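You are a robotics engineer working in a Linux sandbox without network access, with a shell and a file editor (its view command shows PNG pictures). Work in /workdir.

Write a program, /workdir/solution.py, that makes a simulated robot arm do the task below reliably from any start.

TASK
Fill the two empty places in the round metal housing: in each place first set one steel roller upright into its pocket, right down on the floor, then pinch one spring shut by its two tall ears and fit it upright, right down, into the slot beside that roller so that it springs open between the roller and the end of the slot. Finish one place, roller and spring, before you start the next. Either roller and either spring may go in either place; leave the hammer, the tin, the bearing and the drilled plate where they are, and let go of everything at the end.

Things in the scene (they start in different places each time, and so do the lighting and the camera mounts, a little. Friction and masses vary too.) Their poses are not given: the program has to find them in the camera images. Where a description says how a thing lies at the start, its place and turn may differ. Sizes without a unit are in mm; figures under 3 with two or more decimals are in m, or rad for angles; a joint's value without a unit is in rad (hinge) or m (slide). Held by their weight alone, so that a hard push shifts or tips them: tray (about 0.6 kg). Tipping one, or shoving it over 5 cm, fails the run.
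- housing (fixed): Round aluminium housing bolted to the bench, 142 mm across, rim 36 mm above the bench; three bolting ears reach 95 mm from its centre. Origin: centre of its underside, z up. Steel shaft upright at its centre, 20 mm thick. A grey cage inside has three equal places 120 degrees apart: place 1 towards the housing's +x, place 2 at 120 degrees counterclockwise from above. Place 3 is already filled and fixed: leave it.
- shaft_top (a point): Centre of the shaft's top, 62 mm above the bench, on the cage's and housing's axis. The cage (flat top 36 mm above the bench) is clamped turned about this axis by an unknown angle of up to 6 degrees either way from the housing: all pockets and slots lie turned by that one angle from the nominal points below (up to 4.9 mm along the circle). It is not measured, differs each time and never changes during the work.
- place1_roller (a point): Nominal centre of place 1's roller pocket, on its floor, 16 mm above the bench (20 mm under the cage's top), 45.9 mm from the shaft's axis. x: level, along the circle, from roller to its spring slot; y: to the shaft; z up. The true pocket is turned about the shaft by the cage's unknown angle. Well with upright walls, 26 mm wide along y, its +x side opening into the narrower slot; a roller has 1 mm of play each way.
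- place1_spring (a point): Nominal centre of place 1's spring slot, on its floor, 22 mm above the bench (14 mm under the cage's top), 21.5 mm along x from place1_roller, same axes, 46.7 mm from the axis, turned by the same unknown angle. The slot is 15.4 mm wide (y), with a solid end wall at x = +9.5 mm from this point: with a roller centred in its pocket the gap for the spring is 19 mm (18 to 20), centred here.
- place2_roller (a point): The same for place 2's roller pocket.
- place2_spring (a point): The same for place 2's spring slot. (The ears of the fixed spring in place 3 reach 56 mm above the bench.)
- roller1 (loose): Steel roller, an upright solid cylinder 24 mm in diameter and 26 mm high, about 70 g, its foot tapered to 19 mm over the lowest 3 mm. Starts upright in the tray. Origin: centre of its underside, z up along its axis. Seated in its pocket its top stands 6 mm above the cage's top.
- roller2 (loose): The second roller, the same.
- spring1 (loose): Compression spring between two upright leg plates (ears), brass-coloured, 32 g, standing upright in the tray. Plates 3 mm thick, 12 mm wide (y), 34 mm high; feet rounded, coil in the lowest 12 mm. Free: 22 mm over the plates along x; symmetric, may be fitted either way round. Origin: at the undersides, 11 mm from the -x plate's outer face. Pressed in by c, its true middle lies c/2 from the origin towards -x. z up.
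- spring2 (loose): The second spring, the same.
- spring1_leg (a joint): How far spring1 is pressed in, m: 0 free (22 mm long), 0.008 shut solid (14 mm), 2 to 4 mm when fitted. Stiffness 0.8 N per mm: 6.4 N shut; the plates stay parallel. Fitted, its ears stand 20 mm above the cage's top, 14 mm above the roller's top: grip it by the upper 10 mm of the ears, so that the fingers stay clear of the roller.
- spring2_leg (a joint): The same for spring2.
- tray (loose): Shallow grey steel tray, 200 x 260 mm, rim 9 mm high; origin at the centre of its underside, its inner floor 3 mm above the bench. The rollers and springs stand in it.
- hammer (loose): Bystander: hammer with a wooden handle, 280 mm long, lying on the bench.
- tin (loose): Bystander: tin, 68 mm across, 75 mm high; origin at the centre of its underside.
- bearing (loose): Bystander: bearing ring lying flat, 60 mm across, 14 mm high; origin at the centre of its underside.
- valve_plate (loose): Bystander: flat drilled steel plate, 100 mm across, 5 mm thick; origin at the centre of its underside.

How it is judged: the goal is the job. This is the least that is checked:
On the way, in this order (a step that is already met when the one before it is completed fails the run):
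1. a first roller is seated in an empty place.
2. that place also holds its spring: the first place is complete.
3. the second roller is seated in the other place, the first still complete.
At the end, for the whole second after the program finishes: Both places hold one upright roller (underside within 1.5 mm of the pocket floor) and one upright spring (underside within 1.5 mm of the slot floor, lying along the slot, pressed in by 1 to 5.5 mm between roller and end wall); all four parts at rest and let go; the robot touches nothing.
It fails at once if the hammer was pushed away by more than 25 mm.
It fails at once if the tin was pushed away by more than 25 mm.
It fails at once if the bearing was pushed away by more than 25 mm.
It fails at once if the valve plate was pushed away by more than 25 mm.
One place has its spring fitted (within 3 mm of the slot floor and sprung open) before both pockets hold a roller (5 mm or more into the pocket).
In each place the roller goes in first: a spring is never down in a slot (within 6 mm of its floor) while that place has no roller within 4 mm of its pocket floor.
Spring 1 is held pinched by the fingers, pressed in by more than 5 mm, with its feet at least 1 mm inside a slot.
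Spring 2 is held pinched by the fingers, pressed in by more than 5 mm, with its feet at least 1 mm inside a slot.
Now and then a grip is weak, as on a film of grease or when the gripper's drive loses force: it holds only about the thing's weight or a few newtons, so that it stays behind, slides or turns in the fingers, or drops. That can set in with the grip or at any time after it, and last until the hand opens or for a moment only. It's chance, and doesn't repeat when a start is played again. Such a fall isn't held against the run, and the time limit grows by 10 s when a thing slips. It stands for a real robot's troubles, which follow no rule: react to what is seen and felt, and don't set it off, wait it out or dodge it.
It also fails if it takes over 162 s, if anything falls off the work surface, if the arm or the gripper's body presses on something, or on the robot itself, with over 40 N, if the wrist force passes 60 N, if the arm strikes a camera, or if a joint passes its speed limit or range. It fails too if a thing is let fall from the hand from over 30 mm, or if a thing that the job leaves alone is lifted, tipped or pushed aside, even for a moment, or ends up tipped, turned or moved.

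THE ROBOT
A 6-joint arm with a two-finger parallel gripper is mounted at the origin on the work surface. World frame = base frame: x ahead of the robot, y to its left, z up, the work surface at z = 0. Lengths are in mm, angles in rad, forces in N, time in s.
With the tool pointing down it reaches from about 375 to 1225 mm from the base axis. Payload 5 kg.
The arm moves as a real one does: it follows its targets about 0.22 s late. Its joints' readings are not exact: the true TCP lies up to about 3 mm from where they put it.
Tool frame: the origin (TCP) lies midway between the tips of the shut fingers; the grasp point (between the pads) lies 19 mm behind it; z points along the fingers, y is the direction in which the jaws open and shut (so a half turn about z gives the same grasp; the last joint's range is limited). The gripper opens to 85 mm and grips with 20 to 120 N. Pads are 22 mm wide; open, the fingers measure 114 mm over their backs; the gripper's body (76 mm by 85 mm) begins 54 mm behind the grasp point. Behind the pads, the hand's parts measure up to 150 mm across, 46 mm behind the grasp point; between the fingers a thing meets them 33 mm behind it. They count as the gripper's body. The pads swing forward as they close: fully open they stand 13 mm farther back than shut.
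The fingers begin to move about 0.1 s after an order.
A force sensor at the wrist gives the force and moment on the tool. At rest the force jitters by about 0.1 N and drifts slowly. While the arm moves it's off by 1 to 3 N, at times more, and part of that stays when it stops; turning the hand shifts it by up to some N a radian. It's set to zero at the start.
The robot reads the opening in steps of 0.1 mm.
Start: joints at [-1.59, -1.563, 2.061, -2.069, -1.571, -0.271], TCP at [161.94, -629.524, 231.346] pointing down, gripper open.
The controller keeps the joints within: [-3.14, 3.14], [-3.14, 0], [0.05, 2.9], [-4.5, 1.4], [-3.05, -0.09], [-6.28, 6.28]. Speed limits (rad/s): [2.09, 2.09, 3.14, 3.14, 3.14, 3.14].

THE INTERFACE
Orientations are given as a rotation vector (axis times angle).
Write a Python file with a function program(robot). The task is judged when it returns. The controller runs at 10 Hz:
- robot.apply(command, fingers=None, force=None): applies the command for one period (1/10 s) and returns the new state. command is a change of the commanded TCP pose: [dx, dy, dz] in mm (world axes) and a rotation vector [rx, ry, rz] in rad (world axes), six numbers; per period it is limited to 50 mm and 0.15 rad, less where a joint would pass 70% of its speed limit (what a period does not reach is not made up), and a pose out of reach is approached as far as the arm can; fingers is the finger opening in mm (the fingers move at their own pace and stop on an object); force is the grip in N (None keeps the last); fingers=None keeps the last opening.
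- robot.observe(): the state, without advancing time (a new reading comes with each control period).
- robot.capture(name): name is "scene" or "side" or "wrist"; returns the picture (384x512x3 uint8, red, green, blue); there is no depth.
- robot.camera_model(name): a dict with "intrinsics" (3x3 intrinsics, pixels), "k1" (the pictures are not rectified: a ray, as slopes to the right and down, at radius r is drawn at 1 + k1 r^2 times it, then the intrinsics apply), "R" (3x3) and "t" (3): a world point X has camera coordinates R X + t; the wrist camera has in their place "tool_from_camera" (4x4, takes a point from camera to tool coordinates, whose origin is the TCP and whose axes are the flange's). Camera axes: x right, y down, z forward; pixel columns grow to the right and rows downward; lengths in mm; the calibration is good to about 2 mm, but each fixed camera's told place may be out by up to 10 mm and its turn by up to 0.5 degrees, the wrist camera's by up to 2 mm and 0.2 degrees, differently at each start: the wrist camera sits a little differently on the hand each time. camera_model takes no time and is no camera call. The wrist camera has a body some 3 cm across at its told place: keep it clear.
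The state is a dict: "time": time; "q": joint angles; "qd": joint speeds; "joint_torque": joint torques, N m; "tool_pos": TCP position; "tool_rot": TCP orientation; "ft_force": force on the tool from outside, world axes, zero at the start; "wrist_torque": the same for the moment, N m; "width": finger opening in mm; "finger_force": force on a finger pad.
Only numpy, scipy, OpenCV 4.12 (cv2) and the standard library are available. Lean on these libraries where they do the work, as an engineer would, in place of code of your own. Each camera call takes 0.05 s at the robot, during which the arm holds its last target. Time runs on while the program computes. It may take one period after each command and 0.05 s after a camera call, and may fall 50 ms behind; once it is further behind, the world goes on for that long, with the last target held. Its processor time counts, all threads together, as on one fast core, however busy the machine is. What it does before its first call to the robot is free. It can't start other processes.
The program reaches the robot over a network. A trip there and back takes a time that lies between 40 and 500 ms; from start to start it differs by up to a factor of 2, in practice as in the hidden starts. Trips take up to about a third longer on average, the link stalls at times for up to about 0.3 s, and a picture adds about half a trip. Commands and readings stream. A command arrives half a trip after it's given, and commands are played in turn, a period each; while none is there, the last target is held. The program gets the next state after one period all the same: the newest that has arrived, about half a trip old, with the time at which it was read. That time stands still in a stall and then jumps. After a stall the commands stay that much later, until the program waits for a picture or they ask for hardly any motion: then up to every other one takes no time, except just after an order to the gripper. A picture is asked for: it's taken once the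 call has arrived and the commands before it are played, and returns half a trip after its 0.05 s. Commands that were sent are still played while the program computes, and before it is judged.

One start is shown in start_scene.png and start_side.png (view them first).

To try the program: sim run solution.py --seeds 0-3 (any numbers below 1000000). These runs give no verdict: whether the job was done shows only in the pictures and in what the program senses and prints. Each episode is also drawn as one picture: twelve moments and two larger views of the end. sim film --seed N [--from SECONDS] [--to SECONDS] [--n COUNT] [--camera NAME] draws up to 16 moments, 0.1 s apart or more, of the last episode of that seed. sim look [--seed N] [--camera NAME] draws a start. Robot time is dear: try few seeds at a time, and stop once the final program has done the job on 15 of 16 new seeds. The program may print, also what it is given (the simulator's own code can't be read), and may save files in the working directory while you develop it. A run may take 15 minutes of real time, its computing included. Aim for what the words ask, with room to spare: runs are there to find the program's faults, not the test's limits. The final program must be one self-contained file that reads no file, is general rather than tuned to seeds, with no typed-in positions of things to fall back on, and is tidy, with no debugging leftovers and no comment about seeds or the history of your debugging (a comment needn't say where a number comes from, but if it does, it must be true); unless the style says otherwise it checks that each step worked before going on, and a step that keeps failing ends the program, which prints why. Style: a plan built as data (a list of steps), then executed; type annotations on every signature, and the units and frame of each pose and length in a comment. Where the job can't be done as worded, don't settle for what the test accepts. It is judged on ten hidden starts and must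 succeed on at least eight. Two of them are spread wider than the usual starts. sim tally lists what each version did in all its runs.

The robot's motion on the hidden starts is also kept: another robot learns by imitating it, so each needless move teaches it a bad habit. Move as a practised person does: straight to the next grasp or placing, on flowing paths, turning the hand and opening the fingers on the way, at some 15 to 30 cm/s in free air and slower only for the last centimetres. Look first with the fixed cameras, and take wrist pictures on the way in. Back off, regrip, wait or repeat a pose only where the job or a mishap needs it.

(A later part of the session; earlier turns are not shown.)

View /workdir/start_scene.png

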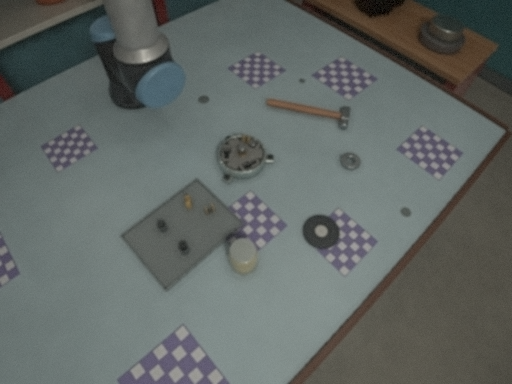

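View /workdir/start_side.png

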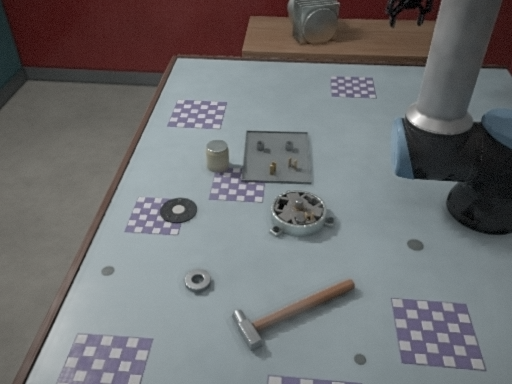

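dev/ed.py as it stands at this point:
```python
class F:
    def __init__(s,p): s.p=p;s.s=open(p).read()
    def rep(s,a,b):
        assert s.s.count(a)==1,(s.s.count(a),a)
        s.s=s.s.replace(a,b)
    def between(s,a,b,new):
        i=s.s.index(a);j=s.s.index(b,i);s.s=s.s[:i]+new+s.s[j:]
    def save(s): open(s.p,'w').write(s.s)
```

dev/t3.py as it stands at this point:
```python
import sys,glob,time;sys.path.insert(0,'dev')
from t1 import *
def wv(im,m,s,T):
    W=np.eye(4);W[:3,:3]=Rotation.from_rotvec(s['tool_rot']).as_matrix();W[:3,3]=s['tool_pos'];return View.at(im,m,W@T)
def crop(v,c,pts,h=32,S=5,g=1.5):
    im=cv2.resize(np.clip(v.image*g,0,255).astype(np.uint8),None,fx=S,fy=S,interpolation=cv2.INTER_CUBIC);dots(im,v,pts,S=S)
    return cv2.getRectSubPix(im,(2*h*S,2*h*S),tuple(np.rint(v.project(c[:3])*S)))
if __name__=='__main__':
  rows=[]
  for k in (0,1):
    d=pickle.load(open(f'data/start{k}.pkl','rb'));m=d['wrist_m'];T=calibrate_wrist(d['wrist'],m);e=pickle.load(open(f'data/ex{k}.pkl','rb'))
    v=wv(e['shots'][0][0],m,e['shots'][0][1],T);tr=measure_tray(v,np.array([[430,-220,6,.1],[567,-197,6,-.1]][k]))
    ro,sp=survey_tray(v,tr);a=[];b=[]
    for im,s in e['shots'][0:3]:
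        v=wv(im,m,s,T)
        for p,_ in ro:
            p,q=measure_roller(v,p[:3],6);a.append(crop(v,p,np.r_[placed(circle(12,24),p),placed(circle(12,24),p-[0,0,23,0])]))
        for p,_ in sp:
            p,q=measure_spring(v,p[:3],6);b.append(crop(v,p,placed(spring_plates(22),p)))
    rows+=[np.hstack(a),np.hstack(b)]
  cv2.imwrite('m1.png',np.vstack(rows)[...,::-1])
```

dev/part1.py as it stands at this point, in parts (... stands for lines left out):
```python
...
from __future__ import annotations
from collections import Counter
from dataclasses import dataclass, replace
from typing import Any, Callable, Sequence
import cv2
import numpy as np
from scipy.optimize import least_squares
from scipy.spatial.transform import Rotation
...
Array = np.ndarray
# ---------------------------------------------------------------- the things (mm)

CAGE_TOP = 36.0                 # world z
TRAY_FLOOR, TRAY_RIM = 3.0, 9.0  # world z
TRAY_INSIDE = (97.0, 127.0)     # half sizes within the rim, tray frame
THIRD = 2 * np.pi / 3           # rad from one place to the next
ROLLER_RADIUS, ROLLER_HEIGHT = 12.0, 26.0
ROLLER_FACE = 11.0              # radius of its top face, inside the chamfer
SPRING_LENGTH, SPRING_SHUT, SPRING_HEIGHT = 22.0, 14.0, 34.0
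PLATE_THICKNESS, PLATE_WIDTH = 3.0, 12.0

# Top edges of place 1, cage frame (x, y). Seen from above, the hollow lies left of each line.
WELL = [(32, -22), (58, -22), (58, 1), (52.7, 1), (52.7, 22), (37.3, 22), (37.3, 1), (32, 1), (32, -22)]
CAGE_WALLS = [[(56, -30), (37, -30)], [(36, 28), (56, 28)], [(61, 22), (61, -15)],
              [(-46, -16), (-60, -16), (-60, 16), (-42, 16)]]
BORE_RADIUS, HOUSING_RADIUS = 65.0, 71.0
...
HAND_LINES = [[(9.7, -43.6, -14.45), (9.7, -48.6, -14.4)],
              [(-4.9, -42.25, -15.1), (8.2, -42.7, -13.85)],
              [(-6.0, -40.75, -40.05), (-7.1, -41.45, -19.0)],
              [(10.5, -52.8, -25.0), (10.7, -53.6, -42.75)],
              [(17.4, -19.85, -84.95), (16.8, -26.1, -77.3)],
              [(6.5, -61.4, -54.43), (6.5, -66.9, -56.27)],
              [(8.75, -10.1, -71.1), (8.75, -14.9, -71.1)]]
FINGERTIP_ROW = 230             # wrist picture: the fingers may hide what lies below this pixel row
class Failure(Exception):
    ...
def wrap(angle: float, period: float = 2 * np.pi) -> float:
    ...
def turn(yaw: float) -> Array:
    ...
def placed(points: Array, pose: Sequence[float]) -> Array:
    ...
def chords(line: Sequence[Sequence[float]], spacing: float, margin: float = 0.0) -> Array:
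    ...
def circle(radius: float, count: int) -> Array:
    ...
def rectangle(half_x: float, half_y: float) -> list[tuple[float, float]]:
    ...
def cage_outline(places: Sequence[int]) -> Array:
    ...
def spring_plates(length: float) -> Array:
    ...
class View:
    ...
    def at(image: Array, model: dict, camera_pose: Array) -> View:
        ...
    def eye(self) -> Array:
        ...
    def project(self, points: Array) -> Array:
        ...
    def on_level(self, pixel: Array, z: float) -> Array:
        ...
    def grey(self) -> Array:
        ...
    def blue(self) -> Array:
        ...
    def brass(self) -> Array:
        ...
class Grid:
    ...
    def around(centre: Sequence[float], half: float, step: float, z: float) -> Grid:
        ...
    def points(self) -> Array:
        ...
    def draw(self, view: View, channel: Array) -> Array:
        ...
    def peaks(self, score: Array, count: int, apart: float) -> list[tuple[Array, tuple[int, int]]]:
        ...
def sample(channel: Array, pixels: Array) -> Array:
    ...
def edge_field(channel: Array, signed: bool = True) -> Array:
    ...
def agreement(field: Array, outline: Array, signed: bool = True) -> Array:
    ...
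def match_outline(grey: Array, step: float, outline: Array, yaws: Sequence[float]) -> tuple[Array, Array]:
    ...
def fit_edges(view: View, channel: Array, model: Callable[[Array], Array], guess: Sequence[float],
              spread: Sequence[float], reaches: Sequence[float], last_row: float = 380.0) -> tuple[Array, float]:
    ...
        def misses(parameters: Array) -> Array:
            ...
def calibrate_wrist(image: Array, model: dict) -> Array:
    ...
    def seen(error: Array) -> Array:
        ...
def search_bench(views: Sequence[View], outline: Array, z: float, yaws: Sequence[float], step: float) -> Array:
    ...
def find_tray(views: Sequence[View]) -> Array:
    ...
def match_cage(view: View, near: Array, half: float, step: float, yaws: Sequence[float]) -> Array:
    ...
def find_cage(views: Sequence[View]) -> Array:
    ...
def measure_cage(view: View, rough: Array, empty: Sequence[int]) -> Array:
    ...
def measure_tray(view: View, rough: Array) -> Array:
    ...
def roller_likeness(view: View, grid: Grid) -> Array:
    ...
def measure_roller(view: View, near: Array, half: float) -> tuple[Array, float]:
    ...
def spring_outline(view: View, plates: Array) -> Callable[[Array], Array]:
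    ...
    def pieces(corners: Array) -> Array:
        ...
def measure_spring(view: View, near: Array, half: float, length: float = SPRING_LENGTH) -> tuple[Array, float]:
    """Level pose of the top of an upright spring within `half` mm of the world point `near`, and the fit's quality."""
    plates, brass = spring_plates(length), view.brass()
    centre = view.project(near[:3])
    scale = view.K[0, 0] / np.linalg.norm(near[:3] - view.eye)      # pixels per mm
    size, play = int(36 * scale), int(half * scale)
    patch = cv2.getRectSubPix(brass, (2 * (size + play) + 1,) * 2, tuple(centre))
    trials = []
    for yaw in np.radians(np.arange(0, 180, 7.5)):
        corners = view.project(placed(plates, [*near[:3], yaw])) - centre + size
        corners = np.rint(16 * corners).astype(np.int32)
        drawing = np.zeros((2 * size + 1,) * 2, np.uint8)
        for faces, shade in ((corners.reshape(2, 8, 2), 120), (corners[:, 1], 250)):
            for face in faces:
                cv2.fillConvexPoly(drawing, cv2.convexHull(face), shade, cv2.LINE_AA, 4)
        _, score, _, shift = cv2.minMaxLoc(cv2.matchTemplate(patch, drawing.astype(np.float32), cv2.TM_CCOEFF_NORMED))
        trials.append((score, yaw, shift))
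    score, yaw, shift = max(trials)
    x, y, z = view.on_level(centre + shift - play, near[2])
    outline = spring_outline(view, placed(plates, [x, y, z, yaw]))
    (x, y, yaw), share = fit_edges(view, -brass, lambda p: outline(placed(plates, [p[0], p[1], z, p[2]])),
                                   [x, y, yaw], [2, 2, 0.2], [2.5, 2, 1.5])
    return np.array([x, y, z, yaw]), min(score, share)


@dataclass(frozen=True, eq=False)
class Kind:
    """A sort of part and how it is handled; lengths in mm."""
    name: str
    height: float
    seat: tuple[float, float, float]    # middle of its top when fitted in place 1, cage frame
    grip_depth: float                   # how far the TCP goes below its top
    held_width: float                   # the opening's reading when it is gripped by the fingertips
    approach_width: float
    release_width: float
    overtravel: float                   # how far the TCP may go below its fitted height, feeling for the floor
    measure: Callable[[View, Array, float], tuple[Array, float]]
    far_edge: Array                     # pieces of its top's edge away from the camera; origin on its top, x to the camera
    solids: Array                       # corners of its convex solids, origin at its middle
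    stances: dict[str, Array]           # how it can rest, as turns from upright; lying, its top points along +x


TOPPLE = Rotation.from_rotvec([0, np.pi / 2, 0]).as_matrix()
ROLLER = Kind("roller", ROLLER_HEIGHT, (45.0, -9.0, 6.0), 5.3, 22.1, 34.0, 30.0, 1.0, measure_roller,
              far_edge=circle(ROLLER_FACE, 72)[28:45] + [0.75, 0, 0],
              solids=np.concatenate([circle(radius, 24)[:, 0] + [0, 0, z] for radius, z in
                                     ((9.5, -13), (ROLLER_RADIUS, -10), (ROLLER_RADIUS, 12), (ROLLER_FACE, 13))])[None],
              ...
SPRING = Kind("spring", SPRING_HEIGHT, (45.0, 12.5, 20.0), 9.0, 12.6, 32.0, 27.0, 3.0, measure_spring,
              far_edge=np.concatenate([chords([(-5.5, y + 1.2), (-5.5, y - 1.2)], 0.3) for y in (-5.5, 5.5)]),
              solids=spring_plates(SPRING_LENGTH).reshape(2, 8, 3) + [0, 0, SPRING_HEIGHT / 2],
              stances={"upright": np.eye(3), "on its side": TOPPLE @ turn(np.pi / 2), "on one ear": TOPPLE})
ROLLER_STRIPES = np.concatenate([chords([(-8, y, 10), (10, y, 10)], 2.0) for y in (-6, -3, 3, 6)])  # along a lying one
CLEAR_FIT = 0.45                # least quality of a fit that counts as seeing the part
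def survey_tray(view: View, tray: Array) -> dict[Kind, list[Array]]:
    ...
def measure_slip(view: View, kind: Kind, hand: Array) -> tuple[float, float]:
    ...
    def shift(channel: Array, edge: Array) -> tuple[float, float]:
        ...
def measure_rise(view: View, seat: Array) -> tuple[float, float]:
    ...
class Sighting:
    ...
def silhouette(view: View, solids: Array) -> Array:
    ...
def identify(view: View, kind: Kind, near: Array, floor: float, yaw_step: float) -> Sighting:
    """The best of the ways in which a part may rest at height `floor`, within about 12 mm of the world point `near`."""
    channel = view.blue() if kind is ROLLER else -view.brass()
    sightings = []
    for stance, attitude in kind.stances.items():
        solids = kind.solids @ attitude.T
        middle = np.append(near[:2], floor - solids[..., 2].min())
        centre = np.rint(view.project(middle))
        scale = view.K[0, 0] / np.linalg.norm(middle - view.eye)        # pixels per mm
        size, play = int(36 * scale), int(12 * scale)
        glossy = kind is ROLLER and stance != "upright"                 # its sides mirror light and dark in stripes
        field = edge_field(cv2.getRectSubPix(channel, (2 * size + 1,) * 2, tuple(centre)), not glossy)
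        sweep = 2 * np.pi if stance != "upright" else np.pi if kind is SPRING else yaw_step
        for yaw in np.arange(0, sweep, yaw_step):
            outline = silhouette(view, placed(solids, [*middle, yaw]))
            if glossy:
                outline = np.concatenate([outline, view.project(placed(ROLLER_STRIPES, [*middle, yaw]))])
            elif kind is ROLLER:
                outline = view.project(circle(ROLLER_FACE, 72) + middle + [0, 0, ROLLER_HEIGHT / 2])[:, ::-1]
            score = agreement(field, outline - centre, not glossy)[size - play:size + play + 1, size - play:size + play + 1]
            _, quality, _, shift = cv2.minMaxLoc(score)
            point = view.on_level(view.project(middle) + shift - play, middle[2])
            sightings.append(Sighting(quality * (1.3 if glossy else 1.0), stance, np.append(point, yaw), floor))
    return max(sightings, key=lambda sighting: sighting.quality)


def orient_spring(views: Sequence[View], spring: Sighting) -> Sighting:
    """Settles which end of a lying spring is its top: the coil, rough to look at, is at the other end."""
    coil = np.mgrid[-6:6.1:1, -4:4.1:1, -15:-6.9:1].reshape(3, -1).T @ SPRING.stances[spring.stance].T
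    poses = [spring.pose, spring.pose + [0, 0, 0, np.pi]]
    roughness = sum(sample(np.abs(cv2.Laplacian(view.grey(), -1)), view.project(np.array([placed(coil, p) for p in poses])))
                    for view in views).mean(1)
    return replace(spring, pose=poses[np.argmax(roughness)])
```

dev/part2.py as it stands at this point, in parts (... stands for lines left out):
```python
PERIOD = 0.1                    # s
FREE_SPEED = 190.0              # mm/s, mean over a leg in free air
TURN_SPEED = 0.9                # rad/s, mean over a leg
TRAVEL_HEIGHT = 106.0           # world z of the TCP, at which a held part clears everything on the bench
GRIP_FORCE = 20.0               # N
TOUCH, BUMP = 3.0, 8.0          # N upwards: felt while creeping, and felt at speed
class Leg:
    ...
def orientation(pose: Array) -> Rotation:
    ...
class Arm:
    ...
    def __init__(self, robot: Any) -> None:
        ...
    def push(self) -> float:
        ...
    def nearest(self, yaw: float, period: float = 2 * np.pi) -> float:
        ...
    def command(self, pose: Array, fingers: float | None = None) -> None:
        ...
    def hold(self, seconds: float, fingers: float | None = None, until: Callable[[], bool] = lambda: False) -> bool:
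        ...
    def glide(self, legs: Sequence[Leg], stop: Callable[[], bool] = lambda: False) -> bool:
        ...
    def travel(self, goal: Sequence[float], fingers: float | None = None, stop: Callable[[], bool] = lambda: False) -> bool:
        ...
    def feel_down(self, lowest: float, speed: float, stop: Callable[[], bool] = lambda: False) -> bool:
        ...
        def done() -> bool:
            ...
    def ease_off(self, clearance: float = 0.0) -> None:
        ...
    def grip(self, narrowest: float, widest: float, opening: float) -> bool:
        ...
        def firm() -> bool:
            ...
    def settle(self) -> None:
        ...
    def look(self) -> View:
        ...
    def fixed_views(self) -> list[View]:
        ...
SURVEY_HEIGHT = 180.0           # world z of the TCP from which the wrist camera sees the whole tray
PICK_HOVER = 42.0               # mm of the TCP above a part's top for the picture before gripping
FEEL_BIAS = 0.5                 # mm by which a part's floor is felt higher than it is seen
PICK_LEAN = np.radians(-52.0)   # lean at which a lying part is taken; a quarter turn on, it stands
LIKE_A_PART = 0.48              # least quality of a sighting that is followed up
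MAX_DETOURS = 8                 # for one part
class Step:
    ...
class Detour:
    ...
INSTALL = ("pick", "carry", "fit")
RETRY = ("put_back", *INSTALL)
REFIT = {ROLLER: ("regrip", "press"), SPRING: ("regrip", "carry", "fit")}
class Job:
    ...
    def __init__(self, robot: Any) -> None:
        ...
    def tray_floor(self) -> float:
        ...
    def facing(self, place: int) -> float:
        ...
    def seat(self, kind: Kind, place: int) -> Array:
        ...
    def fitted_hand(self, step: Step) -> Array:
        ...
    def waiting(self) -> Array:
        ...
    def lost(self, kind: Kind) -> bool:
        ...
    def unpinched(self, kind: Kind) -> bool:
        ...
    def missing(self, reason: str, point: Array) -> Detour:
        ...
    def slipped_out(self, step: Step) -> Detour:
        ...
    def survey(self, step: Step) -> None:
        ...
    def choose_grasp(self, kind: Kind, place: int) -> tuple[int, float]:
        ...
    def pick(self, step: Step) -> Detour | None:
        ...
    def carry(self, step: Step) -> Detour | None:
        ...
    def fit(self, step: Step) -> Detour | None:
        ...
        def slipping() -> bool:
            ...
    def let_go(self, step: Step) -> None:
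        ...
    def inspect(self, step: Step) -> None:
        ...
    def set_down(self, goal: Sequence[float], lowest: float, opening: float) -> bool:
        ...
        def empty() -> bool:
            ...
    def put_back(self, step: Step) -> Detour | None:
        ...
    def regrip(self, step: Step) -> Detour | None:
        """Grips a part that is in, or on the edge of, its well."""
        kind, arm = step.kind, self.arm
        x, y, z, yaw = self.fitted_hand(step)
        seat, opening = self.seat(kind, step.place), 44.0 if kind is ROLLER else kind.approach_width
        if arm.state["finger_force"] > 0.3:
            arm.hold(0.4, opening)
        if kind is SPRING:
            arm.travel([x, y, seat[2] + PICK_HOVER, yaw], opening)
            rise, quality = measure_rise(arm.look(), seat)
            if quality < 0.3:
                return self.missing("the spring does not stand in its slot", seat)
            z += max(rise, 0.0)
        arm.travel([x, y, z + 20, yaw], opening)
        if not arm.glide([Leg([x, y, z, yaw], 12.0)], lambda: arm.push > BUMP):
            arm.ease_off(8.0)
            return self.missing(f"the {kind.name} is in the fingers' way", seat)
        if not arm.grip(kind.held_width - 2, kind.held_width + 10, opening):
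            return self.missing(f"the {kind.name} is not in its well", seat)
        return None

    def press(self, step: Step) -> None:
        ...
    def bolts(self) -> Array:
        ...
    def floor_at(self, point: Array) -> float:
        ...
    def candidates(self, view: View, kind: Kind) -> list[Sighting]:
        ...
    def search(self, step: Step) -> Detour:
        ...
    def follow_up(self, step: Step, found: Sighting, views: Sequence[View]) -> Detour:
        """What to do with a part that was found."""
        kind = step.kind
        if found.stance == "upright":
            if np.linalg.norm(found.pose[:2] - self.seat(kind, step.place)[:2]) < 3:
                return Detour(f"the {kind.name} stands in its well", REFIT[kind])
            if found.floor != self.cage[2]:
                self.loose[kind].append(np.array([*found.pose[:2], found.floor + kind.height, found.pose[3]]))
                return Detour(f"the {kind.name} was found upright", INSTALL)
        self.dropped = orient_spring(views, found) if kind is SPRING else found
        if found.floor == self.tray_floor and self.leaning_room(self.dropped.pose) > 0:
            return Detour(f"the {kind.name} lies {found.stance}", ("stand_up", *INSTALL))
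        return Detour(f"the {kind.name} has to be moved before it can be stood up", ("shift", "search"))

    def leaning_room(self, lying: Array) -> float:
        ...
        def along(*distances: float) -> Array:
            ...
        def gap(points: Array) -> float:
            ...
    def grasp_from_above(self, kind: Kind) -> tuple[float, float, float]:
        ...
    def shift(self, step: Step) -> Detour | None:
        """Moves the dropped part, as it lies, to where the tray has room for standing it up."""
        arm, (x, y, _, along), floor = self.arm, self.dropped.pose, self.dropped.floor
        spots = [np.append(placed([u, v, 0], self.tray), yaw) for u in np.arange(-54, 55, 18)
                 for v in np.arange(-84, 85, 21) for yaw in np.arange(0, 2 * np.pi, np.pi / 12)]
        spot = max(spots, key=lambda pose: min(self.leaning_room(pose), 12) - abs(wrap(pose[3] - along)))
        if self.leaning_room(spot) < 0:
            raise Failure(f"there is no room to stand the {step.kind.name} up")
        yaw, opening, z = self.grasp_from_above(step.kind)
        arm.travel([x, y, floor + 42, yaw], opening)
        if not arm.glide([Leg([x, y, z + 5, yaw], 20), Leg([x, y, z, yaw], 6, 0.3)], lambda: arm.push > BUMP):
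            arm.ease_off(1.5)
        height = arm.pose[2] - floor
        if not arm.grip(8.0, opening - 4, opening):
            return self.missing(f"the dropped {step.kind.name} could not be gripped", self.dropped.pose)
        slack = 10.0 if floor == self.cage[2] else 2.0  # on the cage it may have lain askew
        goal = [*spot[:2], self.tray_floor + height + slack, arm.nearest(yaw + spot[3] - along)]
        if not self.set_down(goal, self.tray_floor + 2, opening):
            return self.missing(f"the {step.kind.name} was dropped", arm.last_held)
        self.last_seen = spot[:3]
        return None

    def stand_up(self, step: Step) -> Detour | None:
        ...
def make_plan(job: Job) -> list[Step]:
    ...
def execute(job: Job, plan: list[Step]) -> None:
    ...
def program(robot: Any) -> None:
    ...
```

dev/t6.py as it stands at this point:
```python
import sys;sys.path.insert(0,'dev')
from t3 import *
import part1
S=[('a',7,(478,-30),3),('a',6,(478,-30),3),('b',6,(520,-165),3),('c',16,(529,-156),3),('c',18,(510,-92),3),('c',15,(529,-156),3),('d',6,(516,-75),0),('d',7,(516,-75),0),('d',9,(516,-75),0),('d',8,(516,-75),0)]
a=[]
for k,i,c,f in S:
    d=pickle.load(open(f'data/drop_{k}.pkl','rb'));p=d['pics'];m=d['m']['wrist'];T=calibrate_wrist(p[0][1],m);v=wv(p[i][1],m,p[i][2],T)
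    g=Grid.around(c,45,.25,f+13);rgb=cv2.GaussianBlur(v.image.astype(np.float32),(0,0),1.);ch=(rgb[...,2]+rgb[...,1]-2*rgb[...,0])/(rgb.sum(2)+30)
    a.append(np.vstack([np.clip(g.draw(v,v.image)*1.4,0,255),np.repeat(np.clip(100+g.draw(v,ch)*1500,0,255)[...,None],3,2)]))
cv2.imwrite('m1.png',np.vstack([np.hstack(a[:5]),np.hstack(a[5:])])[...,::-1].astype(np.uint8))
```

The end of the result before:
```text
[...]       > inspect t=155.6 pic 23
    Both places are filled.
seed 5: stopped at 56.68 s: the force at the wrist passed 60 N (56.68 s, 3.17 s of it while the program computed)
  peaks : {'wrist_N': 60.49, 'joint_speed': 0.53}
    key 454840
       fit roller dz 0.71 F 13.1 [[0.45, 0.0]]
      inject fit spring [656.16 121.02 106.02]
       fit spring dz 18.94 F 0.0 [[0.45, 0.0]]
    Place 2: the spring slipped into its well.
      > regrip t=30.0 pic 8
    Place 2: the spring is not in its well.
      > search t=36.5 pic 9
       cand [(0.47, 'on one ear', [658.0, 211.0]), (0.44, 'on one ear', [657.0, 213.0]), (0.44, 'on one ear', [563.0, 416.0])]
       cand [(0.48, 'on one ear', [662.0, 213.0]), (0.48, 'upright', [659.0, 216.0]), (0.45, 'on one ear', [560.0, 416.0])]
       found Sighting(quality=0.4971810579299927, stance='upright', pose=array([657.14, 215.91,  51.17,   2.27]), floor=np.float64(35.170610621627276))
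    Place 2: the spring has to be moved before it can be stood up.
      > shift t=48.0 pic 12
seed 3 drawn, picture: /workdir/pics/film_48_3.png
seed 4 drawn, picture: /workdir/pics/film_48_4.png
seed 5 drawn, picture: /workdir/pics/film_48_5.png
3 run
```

```bash
cd /workdir; cp data/run_434967.pkl data/drop_e.pkl; cp data/run_429632.pkl data/drop_f.pkl; python3 -c "
import pickle,cv2,numpy as np
e=pickle.load(open('data/drop_e.pkl','rb'))['pics'];f=pickle.load(open('data/drop_f.pkl','rb'))['pics']
a=[cv2.resize(p[1][60:160,205:305],None,fx=4.8,fy=4.8,interpolation=cv2.INTER_CUBIC) for p in [e[7],e[9],e[12],e[15],f[12],f[14],f[16],f[18]]]+[cv2.resize(p[1][170:290,195:315],None,fx=4,fy=4,interpolation=cv2.INTER_CUBIC) for p in [e[10],f[19],f[20],f[22]]]
cv2.imwrite('m1.png',np.clip(np.vstack([np.hstack(a[i:i+4]) for i in (0,4,8)])[...,::-1]*1.4,0,255).astype(np.uint8))"; sim film --seed 5 --from 27 --to 56 --n 12 --camera wrist
```

View /workdir/m1.png

View /workdir/pics/film_48_5.png

```text
picture: /workdir/pics/part_1_5.png
```

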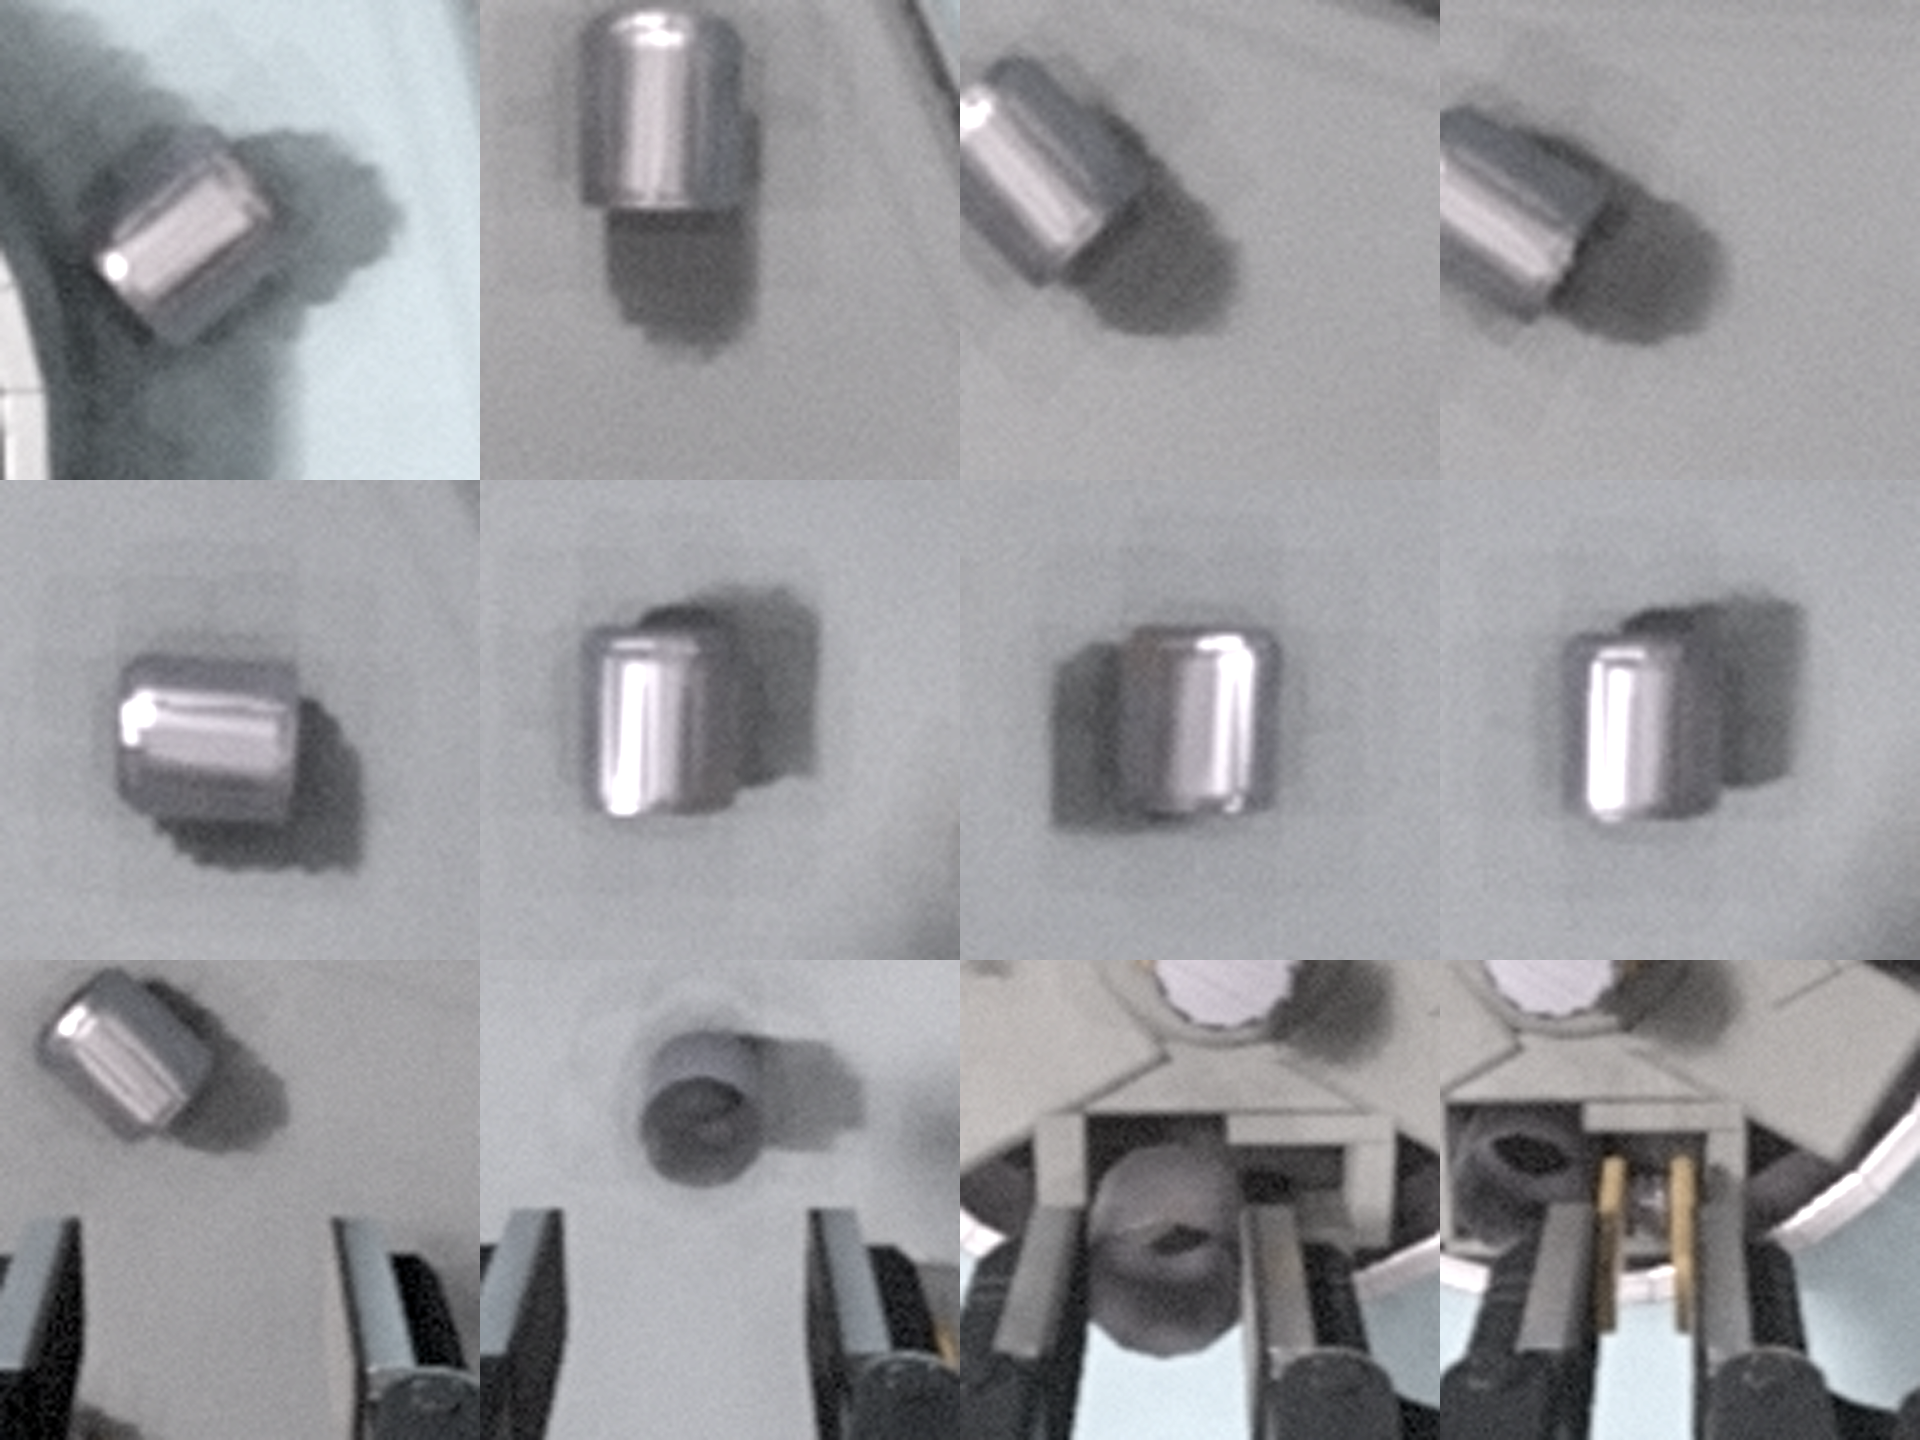

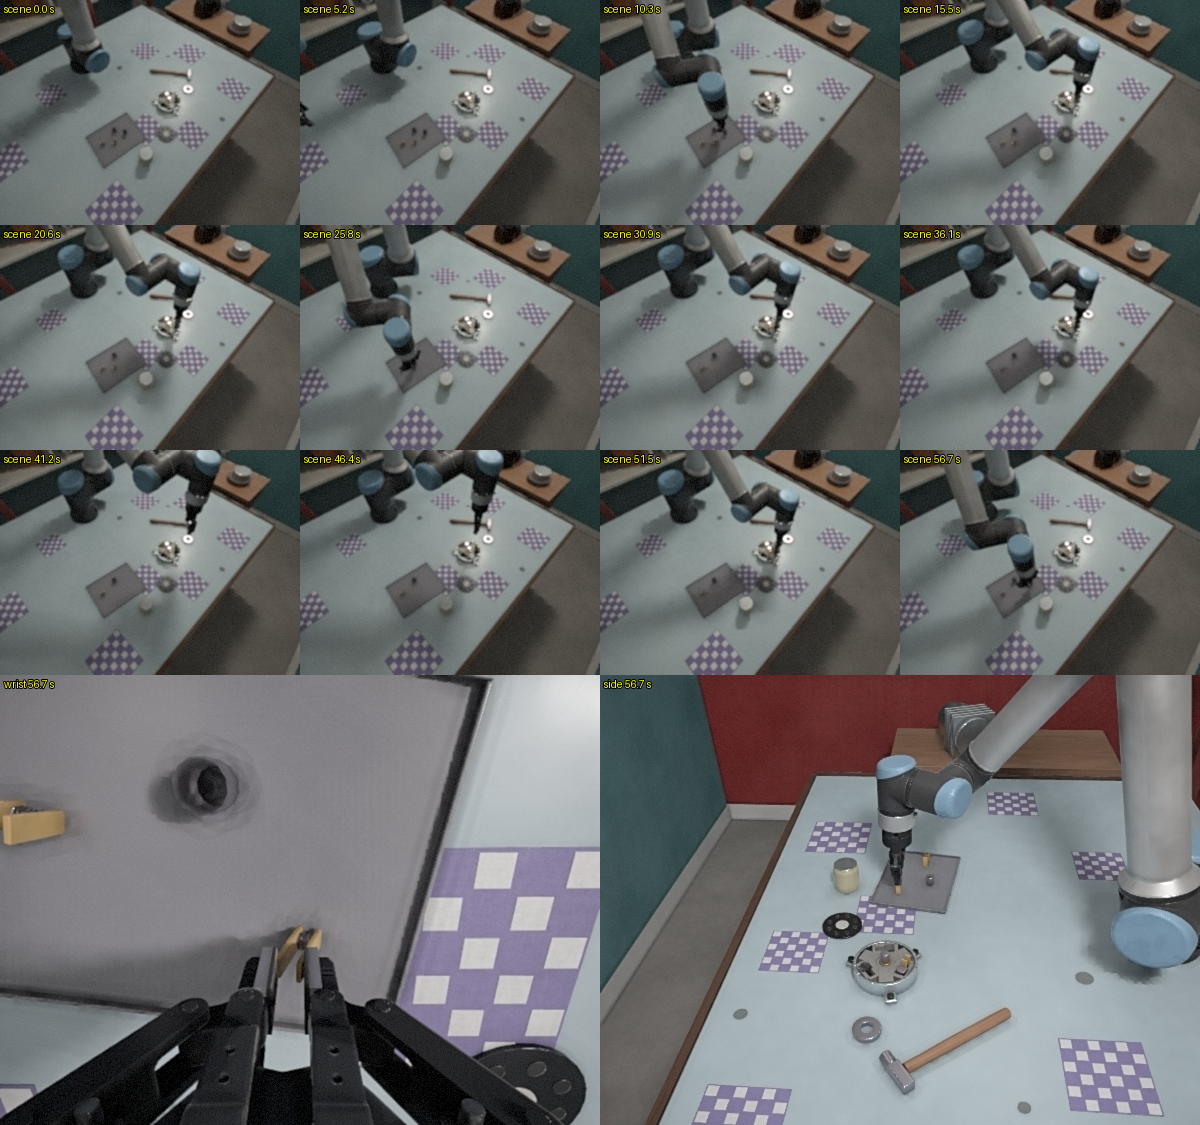

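```bash
cd /workdir; python3 - <<'E'
import sys;sys.path.insert(0,'dev')
from ed import F
f=F('dev/part1.py')
f.rep("(ROLLER_RADIUS, 12), (ROLLER_FACE, 13))","(ROLLER_RADIUS, 13))")
f.rep("# radius of its top face, inside the chamfer","# radius of the dark disc that its top shows")
f.rep("size, play = int(36 * scale), int(12 * scale)","size, play = int(46 * scale), int(22 * scale)")
f.rep("within about 12 mm","within about 22 mm")
f.rep("(1.3 if glossy","(1.5 if glossy")
f.between("def orient_spring(","    return replace(spring, pose=poses[np.argmax(roughness)])",'''def orient(views: Sequence[View], kind: Kind, part: Sighting) -> Sighting:
    """Settles which end of a lying part is its top; the last view is the closest.

    A spring's coil, rough to look at, and a roller's taper mark the other end.
    """
    poses = [part.pose, part.pose + [0, 0, 0, np.pi]]
    if kind is SPRING:
        coil = np.mgrid[-6:6.1:1, -4:4.1:1, -15:-6.9:1].reshape(3, -1).T @ kind.stances[part.stance].T
        marks = np.array([placed(coil, pose) for pose in poses])
        scores = sum(sample(np.abs(cv2.Laplacian(view.grey(), -1)), view.project(marks)).mean(1) for view in views)
    else:
        side = [(13, 12), (-10, 12), (-13, 9.5), (-13, -9.5), (-10, -12), (13, -12), (13, 12)]
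        outline = np.concatenate([chords(side, 2.0, 0.5), chords(side[1:3], 0.3, 0.4), chords(side[3:5], 0.3, 0.4),
                                  chords([(10, 12), (13, 12), (13, 9)], 0.5, 0.4), chords([(13, -9), (13, -12), (10, -12)], 0.5, 0.4)])
        grid = Grid.around(part.pose, 22.0, 0.33, part.pose[2])
        field = edge_field(2 * grid.draw(views[-1], views[-1].blue()), False)
        middle = slice(grid.shape[0] // 2 - 7, grid.shape[0] // 2 + 8)
        scores = [max(agreement(field, outline @ turn(pose[3] + error).T / grid.step, False)[middle, middle].max()
                      for error in (-0.06, 0.0, 0.06)) for pose in poses]
    SC.append(np.round(scores,3))
''')
f.rep("    return replace(spring, pose=poses[np.argmax(roughness)])","    return replace(part, pose=poses[np.argmax(scores)])")
f.save()
f=F('dev/part2.py')
f.rep("orient_spring(views, found) if kind is SPRING else found","orient(views, kind, found)")
f.rep("self.leaning_room(self.dropped.pose) > 0","self.leaning_room(self.dropped.pose) > -5")
f.rep("min(self.leaning_room(pose), 12)","min(self.leaning_room(pose), 18)")
f.rep("slack = 10.0 if floor == self.cage[2] else 2.0  # on the cage it may have lain askew","slack = 24.0 if floor == self.cage[2] else 2.0  # taken from the cage, it may hang askew")
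f.rep("if quality < 0.3:\n                return self.missing","if quality < 0.4:\n                return self.missing")
f.save()
E
cat > dev/t8.py <<'E'
import sys;sys.path.insert(0,'dev')
from t3 import *
import part1;part1.SC=[]
S=[('c',16,(529,-156),3),('c',18,(510,-92),3),('d',7,(523,-76),0),('d',9,(523,-76),0),('e',7,(523,-76),0),('e',9,(573,-240),3),('e',12,(573,-240),3),('e',15,(573,-240),3),('f',12,(525,-88),3),('f',14,(525,-118),3),('f',16,(530,-118),3),('f',18,(525,-118),3)]
a=[]
for k,i,c,f in S:
    d=pickle.load(open(f'data/drop_{k}.pkl','rb'));p=d['pics'];m=d['m']['wrist'];T=calibrate_wrist(p[0][1],m);v=wv(p[i][1],m,p[i][2],T)
    t0=time.process_time();s=identify(v,ROLLER,np.array(c),f,np.radians(5));s2=orient([v],ROLLER,s)
    print(k,i,round(s.quality,2),s.stance,s.pose,s2.pose[3].round(2),part1.SC[-1]*100,round(time.process_time()-t0,2))
    a.append(crop(v,s2.pose,placed(np.array([[20,0,0],[13,12,0],[13,-12,0],[-10,12,0],[-10,-12,0],[-13,9.5,0],[-13,-9.5,0]]),s2.pose),h=30,S=7,g=1.4))
cv2.imwrite('m1.png',np.vstack([np.hstack(a[i:i+4]) for i in (0,4,8)])[...,::-1])
E
OMP_NUM_THREADS=1 python3 dev/t8.py
```

View /workdir/m1.png

```text
c 16 0.76 upright [ 529.02 -154.62   16.      0.  ] 3.14 [27.3 27.6] 0.22
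c 18 0.77 upright [509.65 -87.78  16.     0.  ] 3.14 [24.3 28.9] 0.26
d 7 0.71 on its side [525.35 -82.58  12.     1.66] 1.66 [31.2 30.5] 0.26
d 9 0.7 on its side [524.44 -82.28  12.     1.66] 1.66 [50.4 38.8] 0.26
e 7 0.6 on its side [521.82 -82.42  12.     1.66] 4.8 [33.5 39.9] 0.25
e 9 0.61 upright [ 571.49 -240.47   16.      0.  ] 0.0 [20.7  7.1] 0.26
e 12 0.81 on its side [ 586.03 -221.14   15.      3.93] 3.93 [58.1 38.5] 0.23
e 15 0.73 on its side [ 586.37 -222.33   15.      3.93] 3.93 [53.9 36.3] 0.2
f 12 0.84 on its side [525.58 -88.41  15.     0.96] 0.96 [63.1 39.5] 0.23
f 14 0.76 on its side [ 523.41 -118.29   15.      4.45] 4.45 [45.6 39.6] 0.32
f 16 0.78 on its side [ 534.02 -119.82   15.      1.31] 1.31 [46.8 42.1] 0.3
f 18 0.78 on its side [ 524.17 -115.58   15.      4.45] 4.45 [41.8 37.9] 0.26
```

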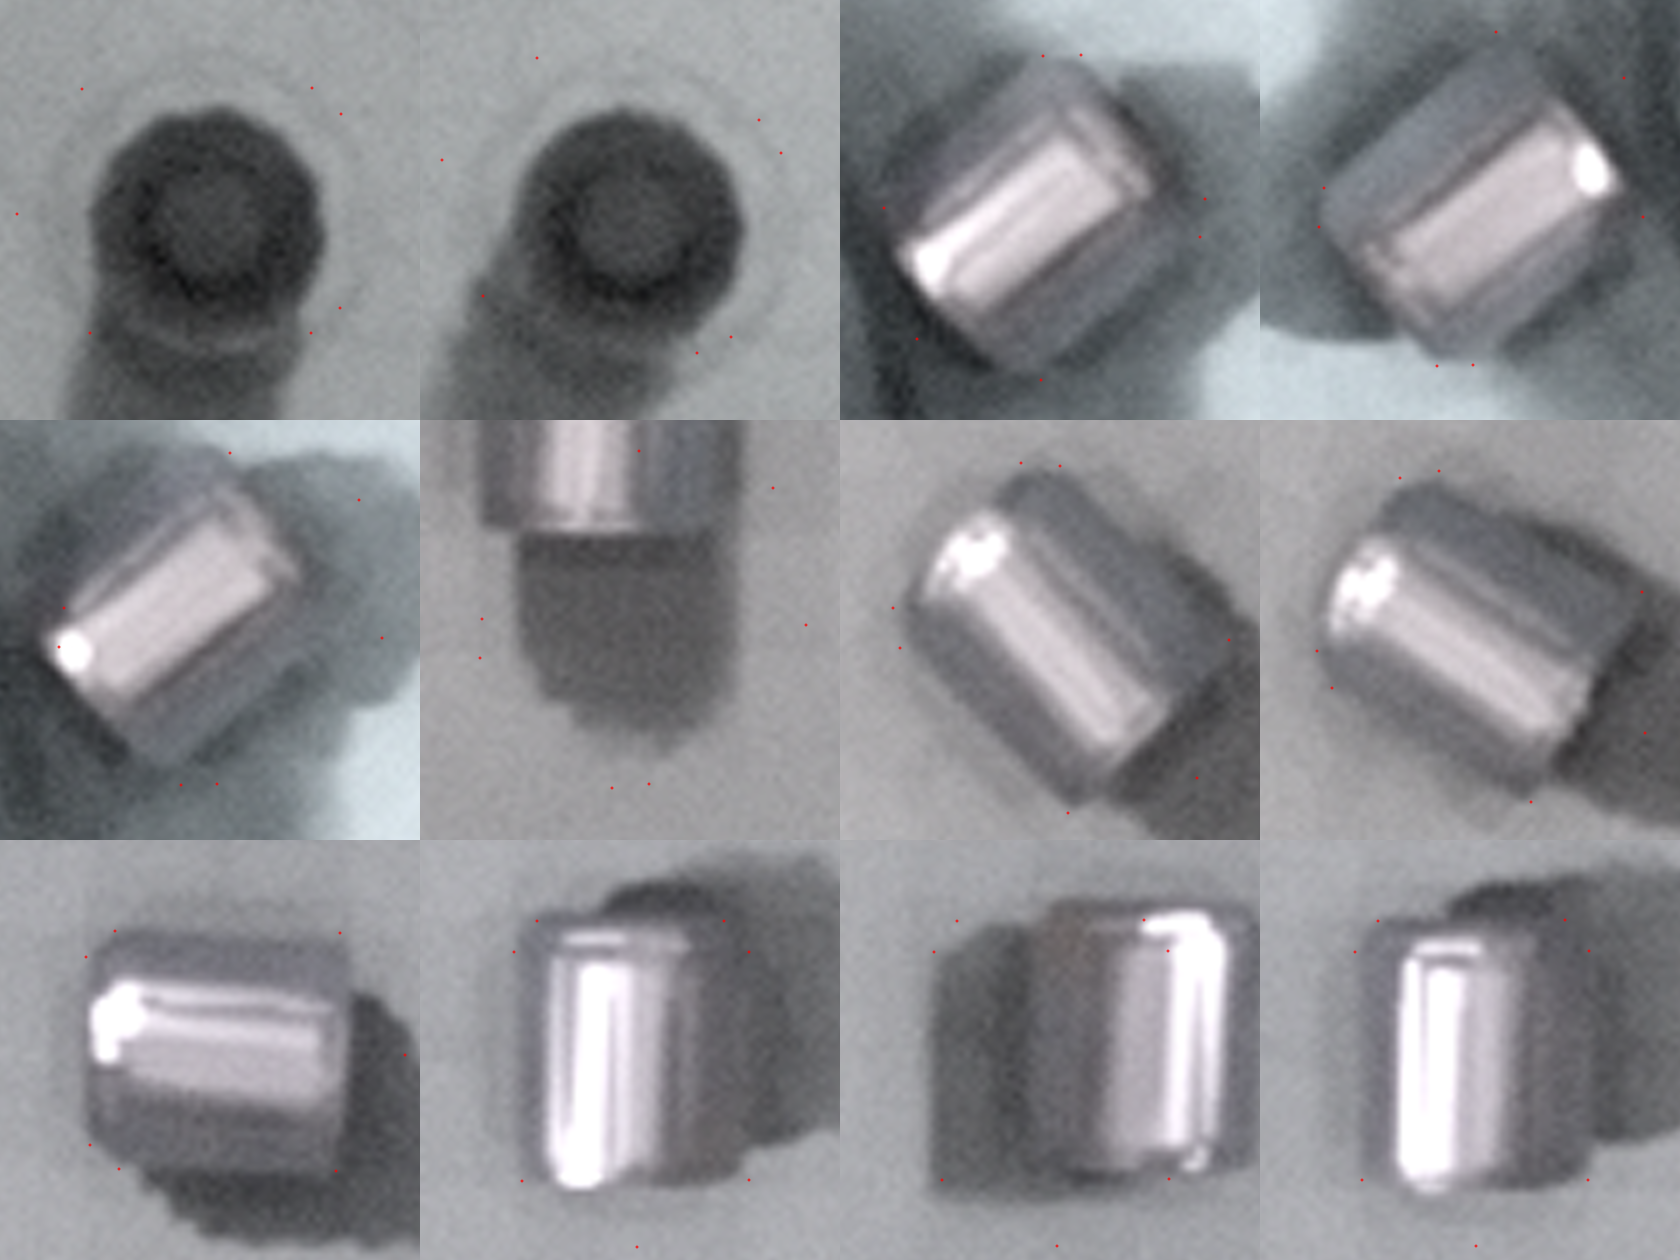

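```bash
cd /workdir; cat > dev/t9.py <<'E'
import sys;sys.path.insert(0,'dev')
from t3 import *
a=[]
for k,i in [('f',4),('f',10),('f',19),('f',7)]:
    d=pickle.load(open(f'data/drop_{k}.pkl','rb'));p=d['pics'];m=d['m']['wrist'];T=calibrate_wrist(p[0][1],m);v=wv(p[i][1],m,p[i][2],T)
    c,q=measure_roller(v,p[i][2]['tool_pos']-[0,0,42],14);C=circle(1,72)
    print(c,q,[fit_edges(v,v.grey(),lambda q:C*q[2]+[q[0],q[1],c[2]],[c[0],c[1],r],[2,2,1],[3,2,1.5]) for r in (9.5,11,12)])
    a.append(crop(v,c,placed(circle(11,16),c),h=30,S=8,g=1.7))
b=[cv2.resize(np.clip(p[i][1][200:290,205:295]*1.7,0,255).astype(np.uint8),(480,480),interpolation=cv2.INTER_CUBIC) for i in (8-0,20,22,23)]
cv2.imwrite('m1.png',np.vstack([np.hstack(a),np.hstack(b)])[...,::-1]);print([(i,x[2]['tool_pos'][2].round(),x[2]['width']) for i,x in enumerate(p)])
E
python3 dev/t9.py
```

View /workdir/m1.png

```text
[ 523.03 -177.47   29.09    0.  ] 0.8472222222222222 [(array([ 523.1 , -177.53,   10.84]), 0.8472222222222222), (array([ 523.08, -177.45,   10.81]), 0.8333333333333334), (array([ 523.09, -177.54,   10.86]), 0.8333333333333334)]
[ 499.06 -229.     29.08    0.  ] 0.9305555555555556 [(array([ 499.07, -229.  ,   10.96]), 0.9305555555555556), (array([ 499.04, -228.94,   10.93]), 0.9027777777777778), (array([ 499.08, -228.99,   10.98]), 0.9305555555555556)]
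[ 525.56 -113.1    29.23    0.  ] 0.875 [(array([ 525.39, -113.22,   10.74]), 0.9583333333333334), (array([ 525.38, -113.21,   10.74]), 0.9583333333333334), (array([ 525.37, -113.2 ,   10.75]), 0.9722222222222222)]
[446.91 148.48  25.69   0.  ] 0.2777777777777778 [(array([447.13, 148.69,  10.9 ]), 0.2916666666666667), (array([446.8 , 148.32,  11.14]), 0.25), (array([446.61, 147.61,  11.68]), 0.25)]
[(0, np.float64(231.0), 85.422), (1, np.float64(231.0), 85.422), (2, np.float64(231.0), 85.422), (3, np.float64(180.0), 85.422), (4, np.float64(71.0), 33.948), (5, np.float64(68.0), 0.0), (6, np.float64(71.0), 33.948), (7, np.float64(68.0), 22.08), (8, np.float64(79.0), 32.016), (9, np.float64(66.0), 12.558), (10, np.float64(71.0), 33.948), (11, np.float64(210.0), 85.008), (12, np.float64(85.0), 85.008), (13, np.float64(210.0), 85.008), (14, np.float64(85.0), 85.008), (15, np.float64(210.0), 85.008), (16, np.float64(85.0), 85.008), (17, np.float64(210.0), 85.008), (18, np.float64(85.0), 85.008), (19, np.float64(71.0), 33.948), (20, np.float64(60.0), 22.08), (21, np.float64(79.0), 32.016), (22, np.float64(66.0), 12.558), (23, np.float64(106.0), 27.048)]
```

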